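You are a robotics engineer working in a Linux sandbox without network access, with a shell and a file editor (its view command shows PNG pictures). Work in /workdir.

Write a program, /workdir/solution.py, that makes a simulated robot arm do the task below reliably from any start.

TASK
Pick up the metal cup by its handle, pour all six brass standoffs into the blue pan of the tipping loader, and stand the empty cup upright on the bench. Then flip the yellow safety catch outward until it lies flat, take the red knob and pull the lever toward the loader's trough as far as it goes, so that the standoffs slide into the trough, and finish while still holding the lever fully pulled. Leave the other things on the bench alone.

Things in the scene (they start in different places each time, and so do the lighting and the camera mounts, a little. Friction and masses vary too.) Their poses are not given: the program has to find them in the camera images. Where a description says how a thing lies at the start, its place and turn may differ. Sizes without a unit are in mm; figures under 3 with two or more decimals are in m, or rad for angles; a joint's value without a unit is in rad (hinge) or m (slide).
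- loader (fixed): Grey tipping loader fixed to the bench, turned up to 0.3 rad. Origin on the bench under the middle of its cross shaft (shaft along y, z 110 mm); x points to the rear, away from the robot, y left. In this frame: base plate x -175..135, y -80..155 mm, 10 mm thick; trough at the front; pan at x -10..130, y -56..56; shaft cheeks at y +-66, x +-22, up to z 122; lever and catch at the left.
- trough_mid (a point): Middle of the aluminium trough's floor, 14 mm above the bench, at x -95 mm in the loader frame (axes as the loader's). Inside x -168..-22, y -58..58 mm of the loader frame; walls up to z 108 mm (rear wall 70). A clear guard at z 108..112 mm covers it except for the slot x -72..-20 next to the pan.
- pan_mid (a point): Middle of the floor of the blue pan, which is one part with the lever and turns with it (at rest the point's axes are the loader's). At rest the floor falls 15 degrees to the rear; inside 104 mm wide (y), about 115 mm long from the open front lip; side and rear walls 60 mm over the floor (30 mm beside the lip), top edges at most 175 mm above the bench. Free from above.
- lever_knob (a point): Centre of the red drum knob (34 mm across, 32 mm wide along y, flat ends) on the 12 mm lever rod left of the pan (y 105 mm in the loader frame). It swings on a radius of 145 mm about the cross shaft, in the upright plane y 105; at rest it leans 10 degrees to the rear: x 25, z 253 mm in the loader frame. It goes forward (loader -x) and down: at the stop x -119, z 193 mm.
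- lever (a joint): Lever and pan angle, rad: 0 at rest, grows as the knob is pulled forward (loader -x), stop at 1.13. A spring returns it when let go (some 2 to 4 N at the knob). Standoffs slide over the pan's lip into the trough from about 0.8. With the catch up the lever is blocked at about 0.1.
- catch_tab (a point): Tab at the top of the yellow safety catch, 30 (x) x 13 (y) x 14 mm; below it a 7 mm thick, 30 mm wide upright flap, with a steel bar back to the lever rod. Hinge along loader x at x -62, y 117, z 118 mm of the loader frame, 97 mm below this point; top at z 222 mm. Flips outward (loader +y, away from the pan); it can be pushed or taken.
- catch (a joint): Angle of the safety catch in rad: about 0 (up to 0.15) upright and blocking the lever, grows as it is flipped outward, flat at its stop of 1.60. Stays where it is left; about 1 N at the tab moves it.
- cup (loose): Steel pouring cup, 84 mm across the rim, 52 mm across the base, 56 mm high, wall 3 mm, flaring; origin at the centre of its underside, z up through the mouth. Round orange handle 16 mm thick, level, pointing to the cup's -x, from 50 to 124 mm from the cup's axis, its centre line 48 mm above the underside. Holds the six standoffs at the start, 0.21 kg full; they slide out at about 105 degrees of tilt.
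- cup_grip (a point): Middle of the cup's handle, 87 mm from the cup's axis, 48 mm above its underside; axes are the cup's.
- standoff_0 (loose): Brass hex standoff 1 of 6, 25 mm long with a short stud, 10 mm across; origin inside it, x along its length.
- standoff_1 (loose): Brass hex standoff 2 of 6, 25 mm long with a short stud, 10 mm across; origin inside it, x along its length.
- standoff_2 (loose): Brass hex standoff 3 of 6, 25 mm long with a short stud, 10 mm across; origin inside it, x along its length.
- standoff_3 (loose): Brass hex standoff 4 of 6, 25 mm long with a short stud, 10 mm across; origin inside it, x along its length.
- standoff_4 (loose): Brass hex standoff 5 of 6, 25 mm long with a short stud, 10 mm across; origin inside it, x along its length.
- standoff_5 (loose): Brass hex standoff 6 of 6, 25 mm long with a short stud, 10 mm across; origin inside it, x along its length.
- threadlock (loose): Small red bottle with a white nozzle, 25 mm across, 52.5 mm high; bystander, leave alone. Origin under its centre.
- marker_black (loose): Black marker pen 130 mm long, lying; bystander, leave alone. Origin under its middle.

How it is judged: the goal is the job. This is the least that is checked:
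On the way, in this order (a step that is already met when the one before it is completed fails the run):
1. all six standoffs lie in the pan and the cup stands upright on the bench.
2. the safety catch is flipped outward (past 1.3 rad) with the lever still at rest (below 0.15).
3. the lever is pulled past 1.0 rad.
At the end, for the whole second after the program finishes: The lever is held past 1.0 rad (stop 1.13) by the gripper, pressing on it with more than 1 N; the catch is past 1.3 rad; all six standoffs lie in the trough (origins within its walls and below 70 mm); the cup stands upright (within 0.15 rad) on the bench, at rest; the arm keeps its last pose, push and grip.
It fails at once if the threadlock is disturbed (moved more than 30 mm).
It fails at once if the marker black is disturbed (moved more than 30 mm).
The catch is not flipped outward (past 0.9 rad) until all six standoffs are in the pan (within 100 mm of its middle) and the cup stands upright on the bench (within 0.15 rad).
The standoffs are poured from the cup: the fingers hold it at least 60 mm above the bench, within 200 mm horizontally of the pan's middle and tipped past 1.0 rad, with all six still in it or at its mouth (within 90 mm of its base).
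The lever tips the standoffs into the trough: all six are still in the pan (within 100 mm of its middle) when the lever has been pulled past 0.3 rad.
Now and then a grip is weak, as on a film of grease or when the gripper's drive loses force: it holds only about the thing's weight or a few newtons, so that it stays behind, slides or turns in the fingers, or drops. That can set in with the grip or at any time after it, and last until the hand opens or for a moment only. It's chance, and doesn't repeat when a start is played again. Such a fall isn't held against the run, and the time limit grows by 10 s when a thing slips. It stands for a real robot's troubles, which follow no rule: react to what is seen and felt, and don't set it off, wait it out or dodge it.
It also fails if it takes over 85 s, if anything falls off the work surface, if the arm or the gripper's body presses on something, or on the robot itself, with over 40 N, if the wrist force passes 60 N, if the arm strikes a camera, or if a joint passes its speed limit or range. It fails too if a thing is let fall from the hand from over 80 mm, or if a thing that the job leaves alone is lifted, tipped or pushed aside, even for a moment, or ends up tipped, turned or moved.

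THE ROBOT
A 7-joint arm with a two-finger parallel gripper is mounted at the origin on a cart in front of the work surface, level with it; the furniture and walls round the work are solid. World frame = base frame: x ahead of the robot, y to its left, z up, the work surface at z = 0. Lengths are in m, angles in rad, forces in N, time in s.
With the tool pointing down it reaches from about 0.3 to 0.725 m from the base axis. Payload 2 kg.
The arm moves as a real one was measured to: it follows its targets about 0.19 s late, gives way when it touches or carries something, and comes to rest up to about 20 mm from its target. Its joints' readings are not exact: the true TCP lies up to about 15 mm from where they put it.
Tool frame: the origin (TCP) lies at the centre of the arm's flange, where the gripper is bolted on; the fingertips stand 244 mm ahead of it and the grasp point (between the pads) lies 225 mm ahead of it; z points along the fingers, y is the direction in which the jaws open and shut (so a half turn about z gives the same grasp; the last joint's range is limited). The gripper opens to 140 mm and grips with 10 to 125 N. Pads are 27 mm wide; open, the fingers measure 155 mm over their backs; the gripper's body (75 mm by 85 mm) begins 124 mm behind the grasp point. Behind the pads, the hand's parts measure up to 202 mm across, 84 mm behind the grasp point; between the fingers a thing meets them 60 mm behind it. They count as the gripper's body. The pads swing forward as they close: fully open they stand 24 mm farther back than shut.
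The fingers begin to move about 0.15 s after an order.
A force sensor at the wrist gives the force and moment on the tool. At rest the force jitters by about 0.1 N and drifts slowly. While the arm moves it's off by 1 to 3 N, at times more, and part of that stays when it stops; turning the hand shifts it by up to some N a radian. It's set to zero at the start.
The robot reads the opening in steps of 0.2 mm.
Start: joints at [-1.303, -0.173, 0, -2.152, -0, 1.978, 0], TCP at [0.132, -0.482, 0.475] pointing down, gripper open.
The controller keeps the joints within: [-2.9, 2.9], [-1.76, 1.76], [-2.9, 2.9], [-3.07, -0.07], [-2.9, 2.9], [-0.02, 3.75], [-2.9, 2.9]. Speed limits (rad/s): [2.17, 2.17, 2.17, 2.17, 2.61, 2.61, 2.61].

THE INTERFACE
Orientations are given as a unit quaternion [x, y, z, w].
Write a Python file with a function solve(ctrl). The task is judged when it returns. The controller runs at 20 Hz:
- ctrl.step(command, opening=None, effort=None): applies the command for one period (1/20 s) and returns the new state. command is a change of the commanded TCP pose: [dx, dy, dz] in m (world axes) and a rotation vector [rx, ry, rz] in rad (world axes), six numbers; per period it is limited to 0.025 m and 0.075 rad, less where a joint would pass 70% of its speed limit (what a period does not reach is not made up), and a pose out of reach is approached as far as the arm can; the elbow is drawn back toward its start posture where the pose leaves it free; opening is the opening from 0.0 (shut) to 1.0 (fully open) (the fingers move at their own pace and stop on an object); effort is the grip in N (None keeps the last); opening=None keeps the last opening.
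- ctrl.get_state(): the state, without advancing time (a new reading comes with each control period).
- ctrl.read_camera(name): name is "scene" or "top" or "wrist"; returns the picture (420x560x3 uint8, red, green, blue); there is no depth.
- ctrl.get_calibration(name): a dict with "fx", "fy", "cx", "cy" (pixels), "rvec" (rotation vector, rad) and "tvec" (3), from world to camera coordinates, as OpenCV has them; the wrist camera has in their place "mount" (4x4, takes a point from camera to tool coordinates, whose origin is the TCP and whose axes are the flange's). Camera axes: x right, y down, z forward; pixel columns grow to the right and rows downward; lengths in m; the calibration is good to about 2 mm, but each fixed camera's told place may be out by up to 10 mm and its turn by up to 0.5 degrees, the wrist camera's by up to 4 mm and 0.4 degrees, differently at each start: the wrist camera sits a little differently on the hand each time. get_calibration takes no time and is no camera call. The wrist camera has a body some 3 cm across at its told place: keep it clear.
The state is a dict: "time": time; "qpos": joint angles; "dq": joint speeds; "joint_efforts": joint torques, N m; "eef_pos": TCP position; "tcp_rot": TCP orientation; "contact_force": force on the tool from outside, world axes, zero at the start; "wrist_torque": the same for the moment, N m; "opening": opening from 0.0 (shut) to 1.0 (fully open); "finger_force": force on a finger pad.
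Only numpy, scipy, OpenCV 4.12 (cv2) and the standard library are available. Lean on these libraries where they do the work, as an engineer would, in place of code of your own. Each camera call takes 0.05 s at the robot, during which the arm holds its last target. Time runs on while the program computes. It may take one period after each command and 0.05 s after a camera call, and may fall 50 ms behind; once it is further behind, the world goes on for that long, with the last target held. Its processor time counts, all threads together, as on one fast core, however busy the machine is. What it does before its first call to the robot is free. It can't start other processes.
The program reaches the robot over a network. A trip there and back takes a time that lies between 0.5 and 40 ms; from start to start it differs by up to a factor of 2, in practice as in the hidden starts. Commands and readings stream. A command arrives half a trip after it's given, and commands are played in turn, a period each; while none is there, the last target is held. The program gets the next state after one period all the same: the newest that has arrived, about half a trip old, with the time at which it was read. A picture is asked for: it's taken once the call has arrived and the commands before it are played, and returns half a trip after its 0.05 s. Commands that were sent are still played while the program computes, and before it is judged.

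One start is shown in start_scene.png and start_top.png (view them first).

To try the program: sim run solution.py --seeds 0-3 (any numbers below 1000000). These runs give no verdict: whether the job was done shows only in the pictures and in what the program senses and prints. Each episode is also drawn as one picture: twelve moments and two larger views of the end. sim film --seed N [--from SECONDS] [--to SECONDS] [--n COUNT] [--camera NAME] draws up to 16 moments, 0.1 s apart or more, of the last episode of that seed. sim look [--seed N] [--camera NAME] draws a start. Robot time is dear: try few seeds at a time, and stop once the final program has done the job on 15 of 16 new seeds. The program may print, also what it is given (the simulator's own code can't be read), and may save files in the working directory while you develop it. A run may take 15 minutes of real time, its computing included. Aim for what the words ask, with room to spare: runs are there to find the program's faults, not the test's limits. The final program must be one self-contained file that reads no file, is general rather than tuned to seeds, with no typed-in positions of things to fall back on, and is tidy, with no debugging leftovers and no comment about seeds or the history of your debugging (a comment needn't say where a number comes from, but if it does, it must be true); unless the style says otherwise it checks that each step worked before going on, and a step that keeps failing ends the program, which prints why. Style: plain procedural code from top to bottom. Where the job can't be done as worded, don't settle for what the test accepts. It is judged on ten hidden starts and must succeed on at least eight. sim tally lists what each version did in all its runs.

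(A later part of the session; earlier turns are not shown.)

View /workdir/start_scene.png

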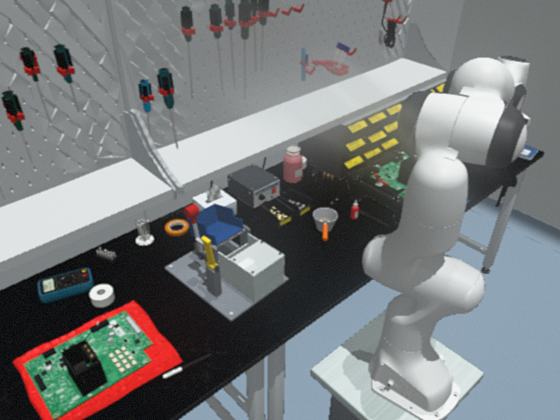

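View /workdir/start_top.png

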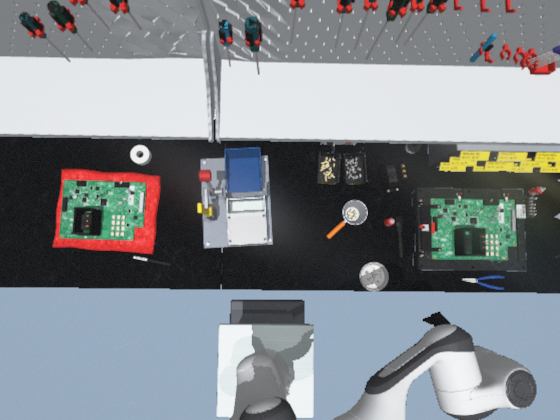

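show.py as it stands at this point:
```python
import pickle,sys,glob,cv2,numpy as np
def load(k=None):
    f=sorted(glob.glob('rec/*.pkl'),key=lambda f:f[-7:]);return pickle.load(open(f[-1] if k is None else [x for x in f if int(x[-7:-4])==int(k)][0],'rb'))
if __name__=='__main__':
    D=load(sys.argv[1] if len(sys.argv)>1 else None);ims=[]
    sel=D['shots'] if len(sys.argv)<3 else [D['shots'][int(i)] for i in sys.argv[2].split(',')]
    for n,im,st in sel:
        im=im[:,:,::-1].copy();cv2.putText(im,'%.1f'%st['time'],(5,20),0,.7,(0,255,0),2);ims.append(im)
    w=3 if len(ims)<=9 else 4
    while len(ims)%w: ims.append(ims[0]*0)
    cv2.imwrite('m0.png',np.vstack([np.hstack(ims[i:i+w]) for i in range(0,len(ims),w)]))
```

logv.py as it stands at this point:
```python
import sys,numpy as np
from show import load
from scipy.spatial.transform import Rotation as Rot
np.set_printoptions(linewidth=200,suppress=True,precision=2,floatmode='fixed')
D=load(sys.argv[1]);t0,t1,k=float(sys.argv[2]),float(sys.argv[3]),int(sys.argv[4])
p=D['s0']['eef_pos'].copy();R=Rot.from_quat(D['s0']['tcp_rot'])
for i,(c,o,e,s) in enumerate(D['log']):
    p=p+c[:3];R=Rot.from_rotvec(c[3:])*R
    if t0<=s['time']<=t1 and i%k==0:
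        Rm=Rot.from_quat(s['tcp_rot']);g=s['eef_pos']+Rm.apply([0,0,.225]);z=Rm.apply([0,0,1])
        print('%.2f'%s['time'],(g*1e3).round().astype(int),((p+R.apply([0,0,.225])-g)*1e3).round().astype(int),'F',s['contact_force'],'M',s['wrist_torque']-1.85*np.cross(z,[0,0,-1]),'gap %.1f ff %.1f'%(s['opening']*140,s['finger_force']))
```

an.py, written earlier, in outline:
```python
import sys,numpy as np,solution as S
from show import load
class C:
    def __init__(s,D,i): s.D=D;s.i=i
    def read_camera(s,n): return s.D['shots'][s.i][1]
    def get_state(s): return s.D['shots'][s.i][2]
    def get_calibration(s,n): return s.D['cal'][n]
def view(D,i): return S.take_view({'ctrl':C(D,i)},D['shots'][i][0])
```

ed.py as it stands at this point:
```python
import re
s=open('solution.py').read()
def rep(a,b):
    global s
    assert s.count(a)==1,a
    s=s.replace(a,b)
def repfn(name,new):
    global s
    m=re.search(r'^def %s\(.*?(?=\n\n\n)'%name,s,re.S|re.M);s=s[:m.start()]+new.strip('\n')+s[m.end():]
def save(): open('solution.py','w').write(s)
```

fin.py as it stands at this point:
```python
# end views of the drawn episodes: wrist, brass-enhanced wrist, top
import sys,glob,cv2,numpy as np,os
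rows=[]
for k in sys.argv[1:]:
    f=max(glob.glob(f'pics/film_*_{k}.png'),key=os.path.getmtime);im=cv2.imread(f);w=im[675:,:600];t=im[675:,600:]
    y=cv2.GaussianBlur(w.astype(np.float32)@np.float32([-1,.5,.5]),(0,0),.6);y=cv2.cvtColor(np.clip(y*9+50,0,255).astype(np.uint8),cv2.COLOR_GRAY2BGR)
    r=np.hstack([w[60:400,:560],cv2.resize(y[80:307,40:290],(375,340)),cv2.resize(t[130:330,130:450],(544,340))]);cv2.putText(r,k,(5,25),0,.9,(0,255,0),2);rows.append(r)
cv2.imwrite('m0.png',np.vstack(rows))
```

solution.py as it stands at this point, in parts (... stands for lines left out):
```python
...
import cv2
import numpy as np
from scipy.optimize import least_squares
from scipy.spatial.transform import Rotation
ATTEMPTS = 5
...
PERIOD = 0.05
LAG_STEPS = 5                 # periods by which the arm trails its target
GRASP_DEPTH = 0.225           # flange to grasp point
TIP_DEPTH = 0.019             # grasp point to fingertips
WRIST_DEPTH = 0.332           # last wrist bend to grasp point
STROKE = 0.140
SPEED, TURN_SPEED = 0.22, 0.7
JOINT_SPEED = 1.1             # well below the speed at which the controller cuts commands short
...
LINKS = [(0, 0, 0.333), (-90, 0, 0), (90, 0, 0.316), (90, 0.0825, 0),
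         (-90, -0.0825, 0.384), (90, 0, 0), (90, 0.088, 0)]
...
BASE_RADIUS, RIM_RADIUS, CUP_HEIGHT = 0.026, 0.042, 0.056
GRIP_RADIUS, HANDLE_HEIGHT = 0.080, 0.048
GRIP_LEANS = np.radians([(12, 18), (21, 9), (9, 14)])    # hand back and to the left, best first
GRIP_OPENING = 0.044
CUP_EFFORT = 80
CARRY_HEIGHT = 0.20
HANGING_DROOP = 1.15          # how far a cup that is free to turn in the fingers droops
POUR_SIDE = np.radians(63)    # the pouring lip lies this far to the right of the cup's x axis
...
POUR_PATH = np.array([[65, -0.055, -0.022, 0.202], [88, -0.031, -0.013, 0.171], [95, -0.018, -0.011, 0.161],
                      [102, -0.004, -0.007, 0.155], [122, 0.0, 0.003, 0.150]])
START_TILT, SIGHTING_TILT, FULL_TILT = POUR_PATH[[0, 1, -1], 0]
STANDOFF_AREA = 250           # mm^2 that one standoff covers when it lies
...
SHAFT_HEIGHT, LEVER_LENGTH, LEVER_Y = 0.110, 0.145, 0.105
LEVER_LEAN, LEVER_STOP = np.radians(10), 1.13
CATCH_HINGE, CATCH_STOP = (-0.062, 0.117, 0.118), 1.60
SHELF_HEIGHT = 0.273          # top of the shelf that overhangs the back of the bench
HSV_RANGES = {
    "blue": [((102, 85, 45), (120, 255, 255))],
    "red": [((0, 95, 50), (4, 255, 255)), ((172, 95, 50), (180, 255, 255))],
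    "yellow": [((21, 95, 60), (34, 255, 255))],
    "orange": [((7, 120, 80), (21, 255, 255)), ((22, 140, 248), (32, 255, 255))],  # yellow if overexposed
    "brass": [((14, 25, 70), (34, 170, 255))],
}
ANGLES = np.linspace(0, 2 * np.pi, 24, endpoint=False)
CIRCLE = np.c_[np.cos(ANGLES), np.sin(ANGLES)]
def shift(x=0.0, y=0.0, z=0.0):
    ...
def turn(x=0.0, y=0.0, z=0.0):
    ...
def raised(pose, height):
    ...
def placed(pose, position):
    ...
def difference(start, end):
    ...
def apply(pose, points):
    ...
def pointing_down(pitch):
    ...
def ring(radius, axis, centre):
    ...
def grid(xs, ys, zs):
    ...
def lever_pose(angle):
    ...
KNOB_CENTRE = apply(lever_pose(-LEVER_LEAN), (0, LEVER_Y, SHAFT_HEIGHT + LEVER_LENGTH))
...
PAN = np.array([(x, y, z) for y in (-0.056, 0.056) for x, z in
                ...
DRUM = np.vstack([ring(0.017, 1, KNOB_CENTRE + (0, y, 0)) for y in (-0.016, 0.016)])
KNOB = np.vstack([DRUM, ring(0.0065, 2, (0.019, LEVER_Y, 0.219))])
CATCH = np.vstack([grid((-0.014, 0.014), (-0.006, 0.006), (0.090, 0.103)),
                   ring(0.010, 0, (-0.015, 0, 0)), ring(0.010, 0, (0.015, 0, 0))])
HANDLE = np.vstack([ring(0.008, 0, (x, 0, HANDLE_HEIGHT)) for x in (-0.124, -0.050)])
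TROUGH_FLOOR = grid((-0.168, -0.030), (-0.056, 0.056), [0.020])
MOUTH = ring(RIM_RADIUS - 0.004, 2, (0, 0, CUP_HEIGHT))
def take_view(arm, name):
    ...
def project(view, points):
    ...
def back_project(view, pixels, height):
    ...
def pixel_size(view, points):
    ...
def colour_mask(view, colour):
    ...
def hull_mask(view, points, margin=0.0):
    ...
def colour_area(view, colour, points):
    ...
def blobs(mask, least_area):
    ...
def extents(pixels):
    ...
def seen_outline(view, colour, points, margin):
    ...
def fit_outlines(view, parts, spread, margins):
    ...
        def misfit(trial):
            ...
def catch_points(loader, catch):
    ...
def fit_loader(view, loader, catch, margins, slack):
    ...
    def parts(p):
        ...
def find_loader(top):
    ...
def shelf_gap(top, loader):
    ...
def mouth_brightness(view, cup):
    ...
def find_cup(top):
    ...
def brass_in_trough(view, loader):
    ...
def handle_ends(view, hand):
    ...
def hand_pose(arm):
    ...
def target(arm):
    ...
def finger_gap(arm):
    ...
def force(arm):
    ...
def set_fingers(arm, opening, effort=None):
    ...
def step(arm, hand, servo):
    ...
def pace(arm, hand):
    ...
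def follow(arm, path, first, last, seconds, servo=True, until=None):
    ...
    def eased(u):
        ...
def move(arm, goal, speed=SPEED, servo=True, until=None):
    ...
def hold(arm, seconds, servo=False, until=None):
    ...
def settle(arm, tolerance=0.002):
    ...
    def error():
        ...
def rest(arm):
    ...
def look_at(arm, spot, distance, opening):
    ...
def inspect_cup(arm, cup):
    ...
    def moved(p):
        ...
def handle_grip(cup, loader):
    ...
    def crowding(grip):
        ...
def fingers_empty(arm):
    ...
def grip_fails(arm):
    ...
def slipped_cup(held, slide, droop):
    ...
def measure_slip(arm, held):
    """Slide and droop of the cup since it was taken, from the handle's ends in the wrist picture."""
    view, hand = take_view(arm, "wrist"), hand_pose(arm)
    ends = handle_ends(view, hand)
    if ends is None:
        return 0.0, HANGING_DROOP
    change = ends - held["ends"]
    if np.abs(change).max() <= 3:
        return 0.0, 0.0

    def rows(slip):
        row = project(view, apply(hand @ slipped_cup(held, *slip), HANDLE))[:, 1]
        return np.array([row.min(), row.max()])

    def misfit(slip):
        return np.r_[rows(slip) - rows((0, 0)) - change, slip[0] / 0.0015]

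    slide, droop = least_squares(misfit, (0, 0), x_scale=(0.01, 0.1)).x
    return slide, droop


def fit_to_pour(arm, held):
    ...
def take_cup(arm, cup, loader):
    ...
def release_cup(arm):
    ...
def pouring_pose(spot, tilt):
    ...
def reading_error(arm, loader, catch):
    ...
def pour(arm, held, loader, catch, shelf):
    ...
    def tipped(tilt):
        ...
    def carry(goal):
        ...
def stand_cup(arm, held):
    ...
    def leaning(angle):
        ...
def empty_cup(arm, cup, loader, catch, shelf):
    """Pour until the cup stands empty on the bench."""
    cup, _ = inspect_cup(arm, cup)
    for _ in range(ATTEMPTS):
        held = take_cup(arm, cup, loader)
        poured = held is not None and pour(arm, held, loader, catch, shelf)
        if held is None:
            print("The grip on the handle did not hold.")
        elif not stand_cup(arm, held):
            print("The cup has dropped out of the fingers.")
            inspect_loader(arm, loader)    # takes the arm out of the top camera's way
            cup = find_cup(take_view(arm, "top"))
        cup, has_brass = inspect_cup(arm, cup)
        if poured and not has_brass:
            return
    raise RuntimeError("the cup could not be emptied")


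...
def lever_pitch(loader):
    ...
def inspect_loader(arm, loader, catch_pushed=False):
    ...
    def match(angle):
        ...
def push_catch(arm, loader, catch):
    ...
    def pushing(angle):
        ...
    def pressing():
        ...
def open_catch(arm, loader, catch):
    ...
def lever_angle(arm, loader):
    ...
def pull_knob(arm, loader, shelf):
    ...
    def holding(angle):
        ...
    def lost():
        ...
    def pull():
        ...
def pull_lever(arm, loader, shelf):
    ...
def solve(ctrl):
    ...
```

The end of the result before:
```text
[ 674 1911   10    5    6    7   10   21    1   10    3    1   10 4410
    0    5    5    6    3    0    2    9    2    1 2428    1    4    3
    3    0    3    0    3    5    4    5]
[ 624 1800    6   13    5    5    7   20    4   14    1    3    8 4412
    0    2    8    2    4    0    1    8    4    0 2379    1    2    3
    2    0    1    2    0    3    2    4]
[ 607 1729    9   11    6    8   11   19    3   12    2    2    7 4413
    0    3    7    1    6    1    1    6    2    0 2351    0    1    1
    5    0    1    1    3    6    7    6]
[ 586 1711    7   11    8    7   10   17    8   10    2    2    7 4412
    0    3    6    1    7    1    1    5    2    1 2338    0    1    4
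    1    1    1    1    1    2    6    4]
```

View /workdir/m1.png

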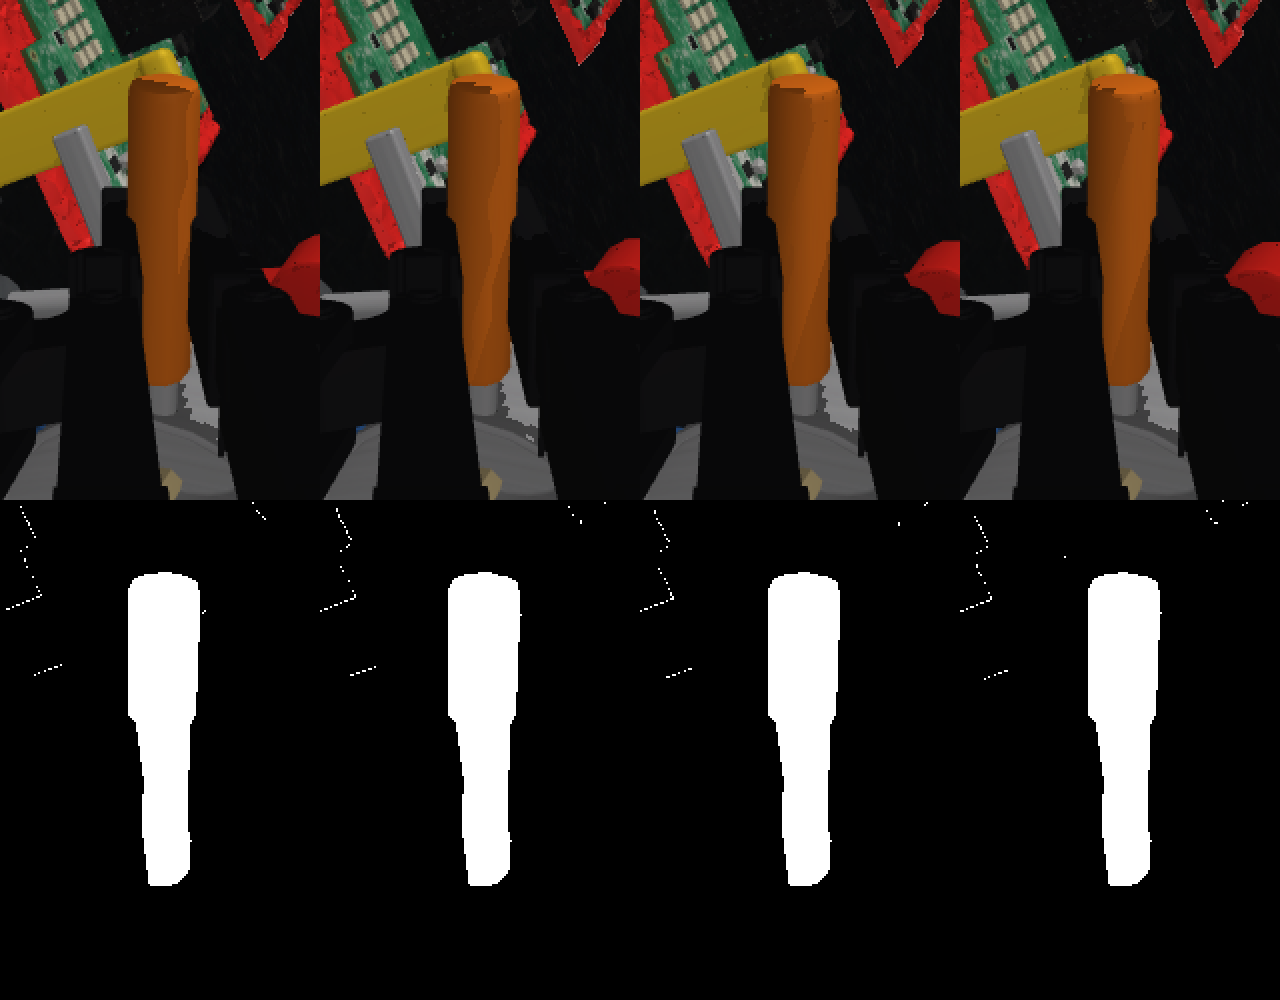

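```bash
cd /workdir; cat solution_dev.py wrap.py > dev.py; cat >> dev.py <<'E'
_pour=pour
def pour(*a):
    r=_pour(*a); raise RuntimeError('test stop, poured=%s'%r)
E
sim run dev.py --seeds 111; python3 show.py 20; python3 logv.py 20 13 17 3
```

View /workdir/m0.png

```text
seed 111: ran (19.22 s)
  peaks (forces smoothed over 0.04 s; joint_speed as a share of its limit): {'wrist_N': 4.63, 'joint_speed': 0.44}
  printed:
    0.1 top [0.516 0.026] -0.19 0.191 [ 0.556 -0.309] -0.86
    4.7 loader [0.5208 0.0292 0.0172] 0.07 1.12 0
    7.8 cup [ 0.5619 -0.311   0.0053] [ 0.0055  0.0032  0.0053 -0.0199] 0.33 142.0 575
    15.6 slip px [-9.  0.] 78.46225664019585 -0.003031144730196305 -0.42950672456045397
    17.9 Stopped: test stop, poured=False.
    rec 99872417_020
seed 111 drawn, picture: /workdir/pics/film_109_111.png
1 run
13.07 [ 505 -164  259] [-23  50  16] F [ 0.67  0.11 -1.33] M [0.07 0.00 0.00] gap 12.3 ff 78.6
13.22 [ 496 -129  266] [-22  53  13] F [ 0.47  0.28 -0.57] M [-0.08  0.08 -0.00] gap 12.3 ff 78.5
13.37 [486 -92 271] [-20  53  12] F [-0.65  0.71 -0.58] M [-0.19  0.11  0.00] gap 12.3 ff 78.5
13.52 [477 -56 274] [-17  51  12] F [-1.17  0.76 -0.77] M [-0.32  0.14  0.01] gap 12.3 ff 78.5
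13.67 [470 -22 277] [-15  45  13] F [-0.05  0.10 -0.58] M [-0.44  0.17  0.03] gap 12.3 ff 78.5
13.82 [463   7 278] [-13  35  14] F [ 0.03  0.86 -2.01] M [-0.51  0.15  0.03] gap 12.3 ff 78.4
13.97 [459  29 279] [-10  22  16] F [-0.44  0.52 -1.15] M [-0.59  0.16  0.03] gap 12.3 ff 78.4
14.18 [455  43 280] [-6  8 18] F [-0.46  0.95 -1.67] M [-0.65  0.15  0.02] gap 12.3 ff 78.4
14.33 [455  45 283] [-2  4 14] F [-0.15  0.96 -0.91] M [-0.68  0.14  0.00] gap 12.3 ff 78.4
14.48 [454  46 288] [ 5 -4  3] F [-0.26  1.49 -0.76] M [-0.60  0.15  0.01] gap 12.3 ff 78.4
14.63 [454  45 288] [ 12 -11  -5] F [0.13 1.41 0.28] M [-0.61  0.16  0.02] gap 12.3 ff 78.4
14.78 [457  41 280] [ 18 -14  -1] F [-0.43  0.94 -0.41] M [-0.79  0.21  0.07] gap 12.3 ff 78.4
14.93 [464  33 271] [ 17 -11   5] F [-0.23  0.54 -1.13] M [-0.89  0.20  0.01] gap 12.3 ff 78.4
15.08 [473  26 264] [11 -6 13] F [ 0.47  0.96 -0.93] M [-0.95  0.17 -0.05] gap 12.3 ff 78.5
15.23 [479  19 259] [ 5  2 21] F [ 0.03 -0.42 -1.47] M [-1.06  0.18 -0.06] gap 12.3 ff 78.5
15.38 [482  18 260] [ 1  5 23] F [-0.38  0.48 -1.09] M [-0.98  0.19 -0.01] gap 12.3 ff 78.5
15.61 [483  21 264] [-3  2 19] F [-0.40  0.38 -0.76] M [-0.87  0.16 -0.03] gap 12.3 ff 78.5
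15.76 [483  22 265] [-11   8  23] F [-0.39  0.08 -1.77] M [-1.07  0.21 -0.00] gap 12.3 ff 78.5
15.91 [481  23 269] [-19  17  26] F [ 0.20 -0.64 -1.97] M [-1.08  0.15 -0.04] gap 12.3 ff 78.5
16.06 [476  27 277] [-23  21  25] F [-0.47  0.12 -2.44] M [-1.06  0.13 -0.07] gap 12.3 ff 78.5
16.21 [468  42 294] [-21   9   5] F [-0.04  1.44 -0.13] M [-0.66  0.09 -0.05] gap 12.3 ff 78.5
16.36 [457  54 306] [ -9 -18 -18] F [-0.23  3.07  1.62] M [-0.19  0.11  0.05] gap 12.3 ff 78.5
16.51 [449  45 295] [  6 -31  -8] F [-1.78  1.80 -0.68] M [-0.60  0.25  0.11] gap 12.3 ff 78.5
16.66 [449  25 281] [ 12 -39   4] F [-0.59  1.34 -1.65] M [-0.66  0.16  0.02] gap 12.3 ff 78.5
16.81 [452  -2 275] [ 16 -47   8] F [-0.26  1.14 -2.16] M [-0.57  0.17  0.02] gap 12.3 ff 78.5
16.96 [457 -35 273] [ 18 -52   5] F [ 0.12  0.86 -1.49] M [-0.44  0.12 -0.01] gap 12.3 ff 78.5
```

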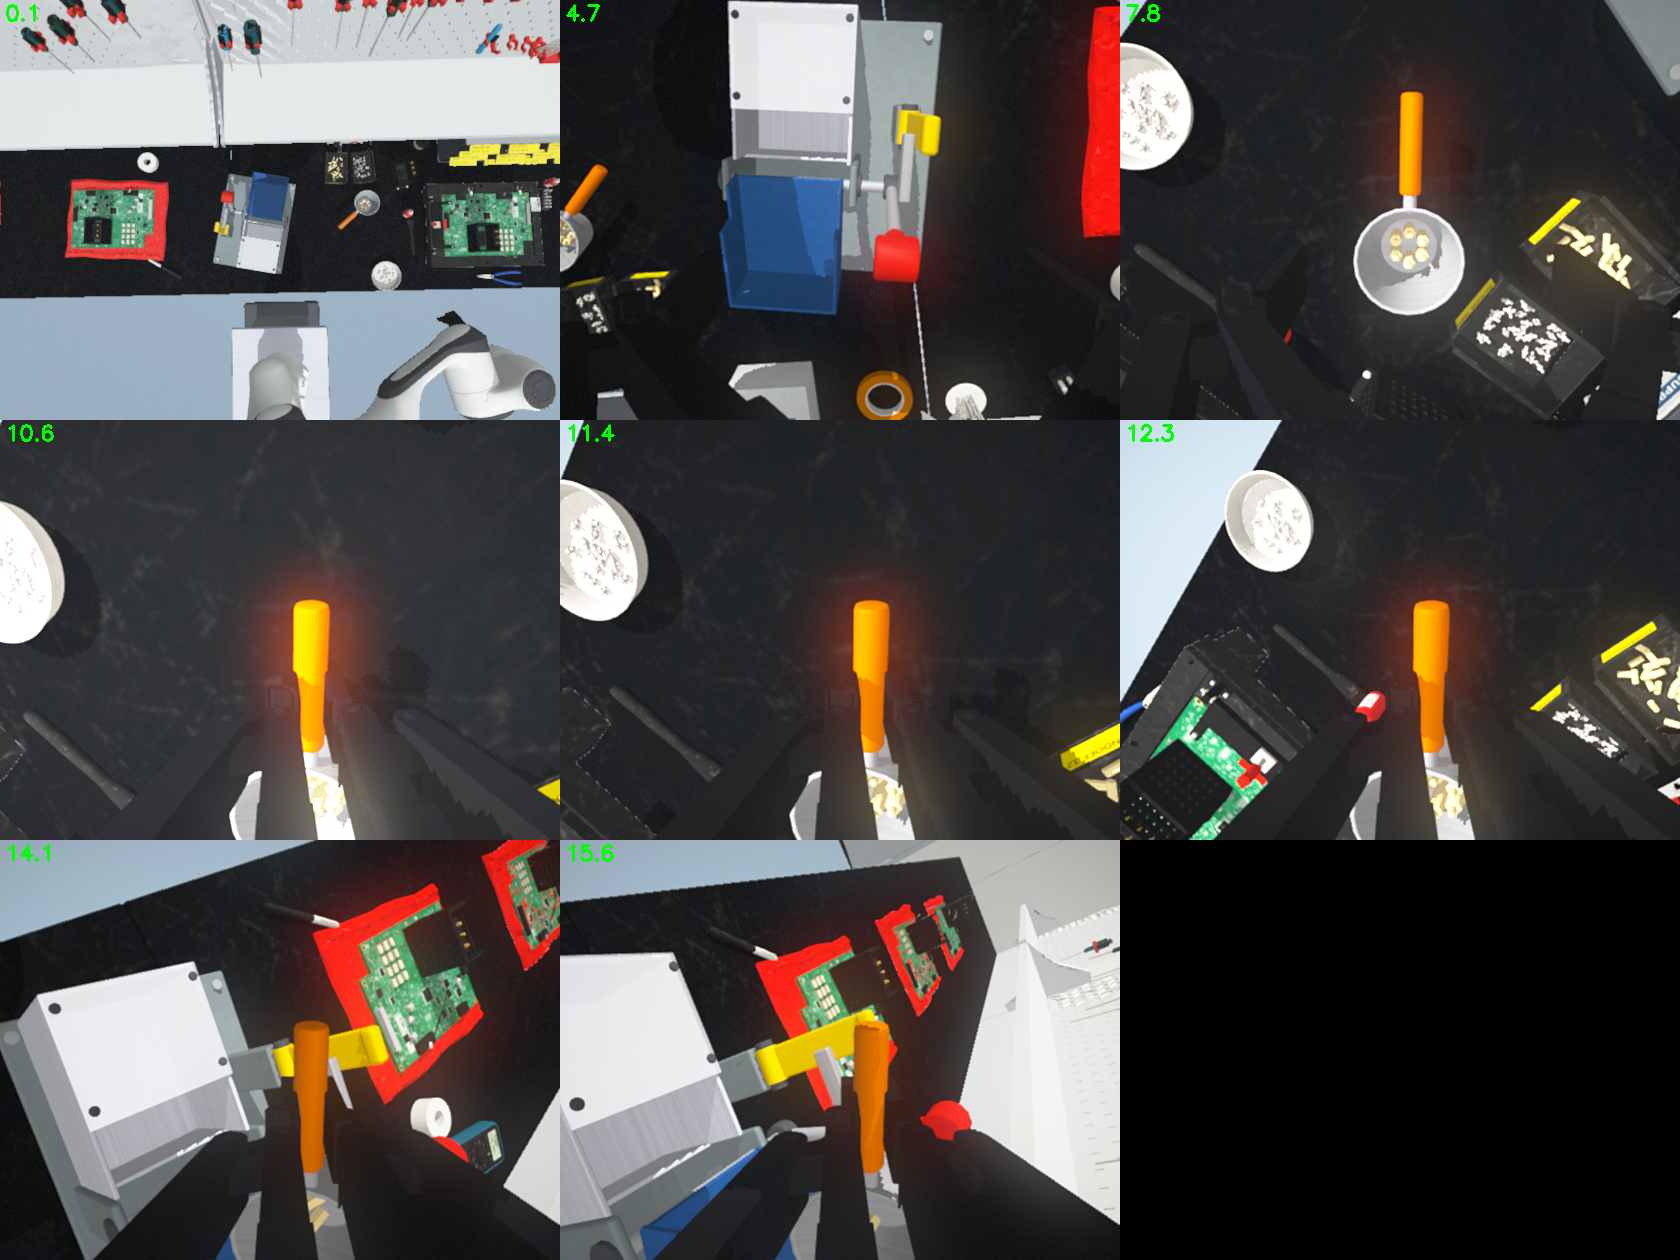

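```bash
cd /workdir; cat > an7.py <<'E'
from an import *
import cv2
for k in range(21):
    D=load(k);o=[]
    for i,(nm,im,s) in enumerate(D['shots']):
        if nm=='wrist' and .06<s['opening']<.13:
            v=view(D,i);H=hand(s)
            strip=S.hull_mask(v,S.apply(H,S.grid((-0.07,0.06),(-0.003,0.003),[0.0])))
            core=S.hull_mask(v,S.apply(H,S.grid((-0.03,0.02),(-0.002,0.002),[0.0])))
            m=S.colour_mask(v,'orange')&core
            h=v['hsv'][m>0]
            if len(h)==0: o.append('--');continue
            tilt=np.degrees(np.arccos(-H[2,2]))
            e=S.handle_ends(v,H)
            o.append('t%2.0f h%2d/%2d %s'%(tilt,np.median(h[:,0]),np.percentile(h[:,0],97),e))
    print(k,' | '.join(o))
E
python3 an7.py
```

```text
0 t21 h16/16 [168. 321.] | t43 h15/15 [169. 321.] | t100 h15/15 [168. 321.] | t20 h16/16 [167. 321.]
1 t21 h28/29 [176. 329.] | t21 h27/28 [176. 328.] | t39 h14/15 [176. 329.] | t93 h15/15 [176. 330.] | t33 h25/30 [175. 329.]
2 t21 h14/16 [179. 331.] | t21 h14/17 [179. 331.] | t44 h14/14 [179. 331.] | t100 h14/14 [179. 332.] | t20 h14/16 [179. 331.]
3 t21 h17/27 [171. 326.] | t22 h20/29 [171. 326.] | t44 h15/16 [171. 327.] | t101 h15/15 [172. 327.] | t19 h17/26 [170. 326.]
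4 t21 h28/30 [180. 331.] | t21 h28/30 [180. 331.] | t40 h14/14 [180. 332.] | t93 h14/15 [181. 332.] | t31 h22/26 [180. 331.]
5 t21 h29/29 [178. 331.] | t21 h27/27 [178. 331.] | t41 h14/15 [178. 332.] | t65 h14/15 [179. 333.] | t65 h14/15 [179. 333.] | t99 h15/15 [179. 333.] | t21 h15/16 [178. 332.]
6 t21 h16/26 [184. 337.] | t22 h17/27 [184. 330.] | t43 h15/15 [184. 331.] | t20 h16/25 [184. 330.] | t21 h16/25 [183. 336.] | t22 h17/26 [183. 336.] | t43 h15/16 [184. 337.] | t19 h16/25 [183. 336.] | t21 h16/26 [183. 335.] | t22 h17/27 [183. 335.] | t43 h15/16 [183. 336.] | t19 h16/25 [183. 335.] | t21 h16/26 [183. 335.]
7 t17 h28/30 [187. 339.] | t17 h28/30 [187. 338.] | t46 h14/14 [187. 340.] | t16 h22/28 [187. 339.] | t17 h28/30 [188. 339.] | t17 h28/30 [188. 339.] | t46 h14/14 [188. 340.] | t16 h22/27 [188. 339.] | t21 h28/30 [189. 337.] | t21 h28/30 [189. 337.] | t42 h14/14 [189. 338.] | t65 h14/15 [189. 338.] | t65 h14/15 [189. 338.] | t99 h14/15 [190. 338.] | t20 h20/27 [189. 337.]
8 t21 h14/16 [192. 341.] | t21 h14/16 [193. 340.] | t42 h14/14 [192. 340.] | t65 h14/14 [192. 340.] | t65 h14/14 [192. 340.] | t20 h14/24 [192. 340.] | t21 h14/16 [193. 341.] | t21 h14/16 [193. 341.] | t43 h14/14 [193. 334.] | t65 h14/14 [193. 334.] | t65 h14/14 [193. 334.] | t20 h14/24 [193. 333.] | t21 h14/16 [194. 341.] | t21 h14/16 [194. 341.] | t42 h14/14 [193. 341.] | t65 h14/14 [193. 341.] | t65 h14/14 [193. 341.] | t20 h14/22 [193. 340.] | t21 h14/16 [192. 340.]
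9 t21 h14/16 [192. 341.] | t21 h14/16 [193. 340.] | t21 h14/21 [192. 340.] | t42 h14/14 [192. 340.] | t65 h14/14 [192. 340.] | t65 h14/14 [192. 340.] | t18 h14/24 [192. 340.]
10 t21 h14/16 [188. 341.] | t21 h15/16 [188. 341.] | t21 h15/19 [188. 341.] | t42 h15/17 [188. 341.] | t65 h14/15 [188. 341.] | t65 h14/15 [188. 341.] | t18 h15/18 [188. 341.]
11 t21 h16/26 [184. 337.] | t22 h17/27 [184. 337.] | t21 h16/26 [184. 337.] | t43 h15/16 [185. 338.] | t65 h15/15 [184. 338.] | t65 h15/15 [184. 338.] | t18 h16/24 [184. 337.]
12 t21 h15/15 [179. 331.] | t22 h15/15 [179. 330.] | t22 h15/17 [179. 327.] | t40 h15/15 [179. 327.] | t63 h14/15 [179. 327.] | t64 h14/15 [179. 327.] | t18 h15/15 [179. 327.]
13 t21 h15/21 [176. 328.] | t22 h15/20 [176. 328.] | t22 h15/20 [176. 328.] | t41 h14/15 [176. 329.] | t65 h14/15 [177. 329.] | t65 h14/15 [177. 329.] | t19 h15/21 [176. 328.]
14 t21 h26/30 [189. 341.] | t22 h25/30 [189. 341.] | t21 h17/28 [189. 341.] | t42 h16/22 [191. 342.] | t66 h17/19 [190. 342.] | t66 h17/19 [190. 342.] | t18 h18/29 [189. 341.]
15 t21 h14/16 [192. 341.] | t21 h14/16 [193. 340.] | t21 h14/21 [192. 340.] | t42 h15/17 [238. 273.] | t18 h15/22 [237. 272.]
16 t21 h14/16 [192. 341.] | t21 h14/16 [193. 340.] | t21 h14/21 [192. 340.] | t42 h15/17 [238. 273.] | t18 h15/22 [237. 272.]
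17 t21 h14/16 [192. 341.] | t21 h14/16 [193. 340.] | t21 h14/21 [192. 340.] | t42 h15/17 [238. 273.] | t18 h15/22 [237. 272.] | t21 h14/16 [198. 347.] | t21 h14/16 [198. 347.] | t21 h14/19 [197. 347.] | t42 h14/14 [197. 347.] | t65 h14/14 [197. 347.] | t65 h14/14 [197. 347.] | t18 h14/22 [197. 347.]
18 t21 h14/21 [191. 339.] | t21 h15/25 [190. 339.] | t21 h15/27 [190. 339.] | t19 h15/17 [243. 280.] | t21 h14/18 [190. 339.] | t21 h14/18 [190. 339.] | t21 h14/23 [190. 338.] | t42 h14/15 [190. 339.] | t65 h14/15 [190. 339.] | t65 h14/15 [190. 339.] | t18 h15/25 [189. 338.]
19 t21 h14/16 [192. 341.] | t21 h14/16 [193. 340.] | t21 h14/21 [192. 340.] | t19 h14/19 [235. 276.] | t21 h14/16 [193. 341.] | t21 h14/16 [193. 341.] | t21 h14/19 [193. 341.] | t42 h14/14 [193. 340.] | t65 h14/14 [193. 341.] | t65 h14/14 [193. 341.] | t18 h14/22 [193. 340.]
20 t21 h27/28 [179. 332.] | t22 h18/23 [180. 332.] | t22 h20/22 [180. 332.] | t41 h15/15 [180. 332.] | t65 h15/15 [170. 332.]
```

```bash
cd /workdir; cp solution_dev.py solution.py; python3 - <<'E'
from ed import *
rep('''    change = ends - held["ends"]
    if np.abs(change).max() <= 3:
        return 0.0, 0.0
''','''    change = ends - held["ends"]
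    # A slip draws at least one end inward; like colours behind the handle can only lengthen it.
    if max(change[0], -change[1]) <= 3:
        return 0.0, 0.0
''')
save()
E
cp solution.py solution_dev.py
cat > an8.py <<'E'
from an import *
import cv2
S.rest=S.move=lambda *a:None
np.set_printoptions(precision=4)
ims=[]
for k in (9,10,11,12,13,14,18,20):
    D=load(k);L=S.find_loader(view(D,0));v=view(D,1);S.look_at=lambda *a:v
    S.print=lambda *a:None
    L,ca,_=S.inspect_loader(None,L);S.print=print
    i=[i for i,(n,_,s) in enumerate(D['shots']) if n=='wrist' and .06<s['opening']<.13 and -hand(s)[2,2]<.55][-1]
    print(k,end=' ');e=S.reading_error({'ctrl':C(D,i)},L,ca);v=view(D,i);im=v['rgb'][:,:,::-1].copy()
    for off,c in((0,(255,0,0)),(e,(255,0,255))):
        cv2.polylines(im,[cv2.convexHull(S.project(v,S.catch_points(L,ca)+off).round().astype(np.int32))],True,c)
    ims.append(cv2.resize(im[110:310,160:400],None,fx=1.6,fy=1.6))
cv2.imwrite('m0.png',np.vstack([np.hstack(ims[:4]),np.hstack(ims[4:])]))
E
python3 an8.py;  grep -v '# DEV' solution_dev.py > solution.py
```

View /workdir/m0.png

```text
9 sight [-0.0088 -0.0048 -0.0043] 0.37
10 sight [-0.009  -0.0055 -0.0103] 0.34
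11 sight [-0.0107 -0.0074 -0.0054] 0.35
12 sight [-0.0092  0.     -0.0086] 0.26
13 sight [-0.0119  0.0032 -0.0075] 0.89
14 sight [-0.0099 -0.0034 -0.0104] 0.4
18 sight [-0.0046 -0.0077 -0.006 ] 0.64
20 sight [-0.0095  0.0015 -0.0175] 0.91
```

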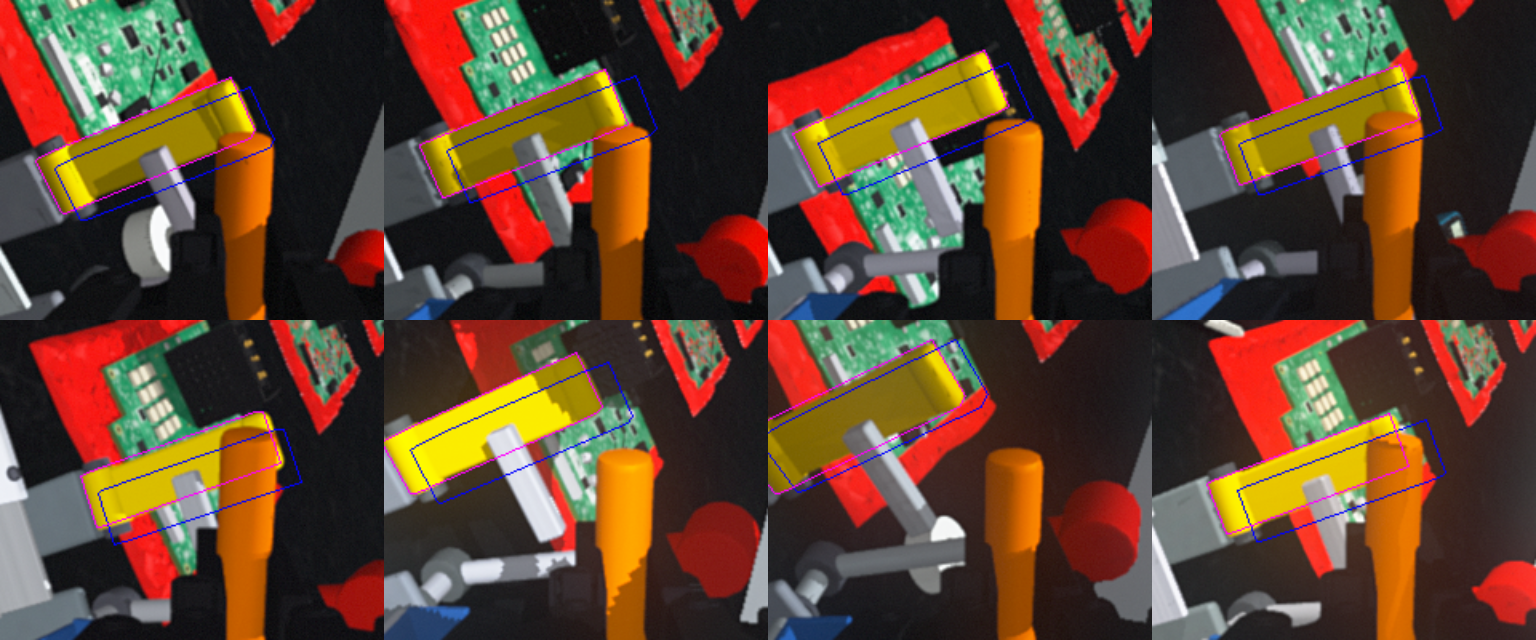

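```bash
cd /workdir; md5sum solution.py; sim run solution.py --seeds 111,100 || sim run solution.py --seeds 111; python3 fin.py 111 100
```

View /workdir/m0.png

```text
98128833ee59996fc29685dc58e75101  solution.py
seed 111: ran (48.71 s)
  peaks (forces smoothed over 0.04 s; joint_speed as a share of its limit): {'wrist_N': 16.62, 'joint_speed': 0.44}
  printed:
    Done: the standoffs are in the trough and the lever is held at its stop.
seed 100: ran (57.2 s)
  peaks (forces smoothed over 0.04 s; joint_speed as a share of its limit): {'wrist_N': 10.45, 'joint_speed': 0.51}
  printed:
    The grip on the handle did not hold.
    Done: the standoffs are in the trough and the lever is held at its stop.
seed 100 drawn, picture: /workdir/pics/film_111_100.png
seed 111 drawn, picture: /workdir/pics/film_111_111.png
2 run
```

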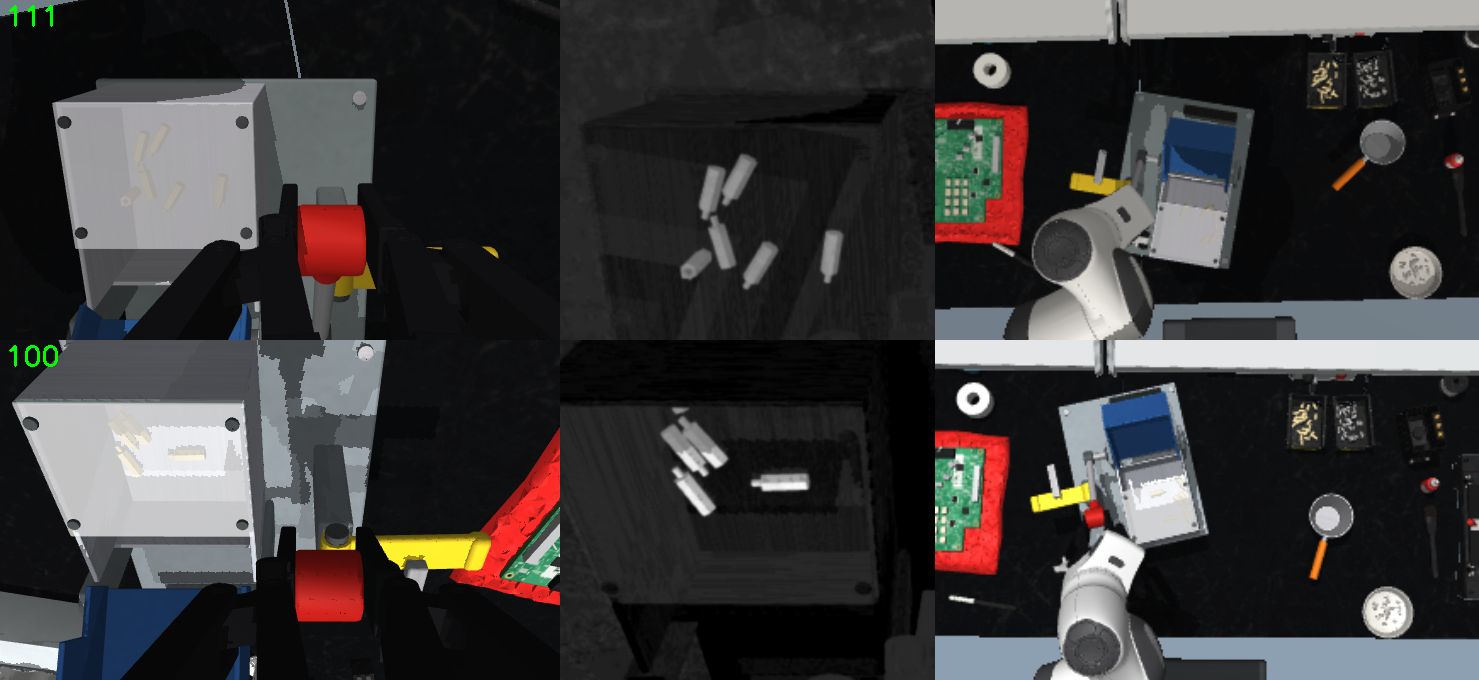

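```bash
cd /workdir; cp solution_dev.py solution.py; python3 - <<'E'
from ed import *
rep('''        if held is None:
            print("The grip on the handle did not hold.")
        elif not stand_cup(arm, held):
''','''        if not poured:
            print("The grip on the handle did not hold.")
        if held is not None and not stand_cup(arm, held):
''')
save()
E
cp solution.py solution_dev.py; grep -v '# DEV' solution_dev.py > solution.py; md5sum solution.py; sim film --seed 100 --from 52.2 --to 54 --n 4 --camera wrist; sim run solution.py --seeds 200-203; python3 fin.py 200 201 202 203
```

View /workdir/m0.png

```text
8a00b108a91341758741a0cbfb2e9dbd  solution.py
picture: /workdir/pics/part_6_100.png
seed 200: ran (48.88 s)
  peaks (forces smoothed over 0.04 s; joint_speed as a share of its limit): {'wrist_N': 13.5, 'joint_speed': 0.5}
  printed:
    Done: the standoffs are in the trough and the lever is held at its stop.
seed 201: ran (54.49 s)
  peaks (forces smoothed over 0.04 s; joint_speed as a share of its limit): {'wrist_N': 11.97, 'joint_speed': 0.54}
  printed:
    Done: the standoffs are in the trough and the lever is held at its stop.
seed 202: ran (50.09 s)
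  peaks (forces smoothed over 0.04 s; joint_speed as a share of its limit): {'wrist_N': 15.45, 'joint_speed': 0.53}
  printed:
    Done: the standoffs are in the trough and the lever is held at its stop.
seed 203: ran (50.51 s)
  peaks (forces smoothed over 0.04 s; joint_speed as a share of its limit): {'wrist_N': 16.03, 'joint_speed': 0.51}
  printed:
    Done: the standoffs are in the trough and the lever is held at its stop.
seed 200 drawn, picture: /workdir/pics/film_115_200.png
seed 201 drawn, picture: /workdir/pics/film_115_201.png
seed 202 drawn, picture: /workdir/pics/film_115_202.png
seed 203 drawn, picture: /workdir/pics/film_115_203.png
4 run
```

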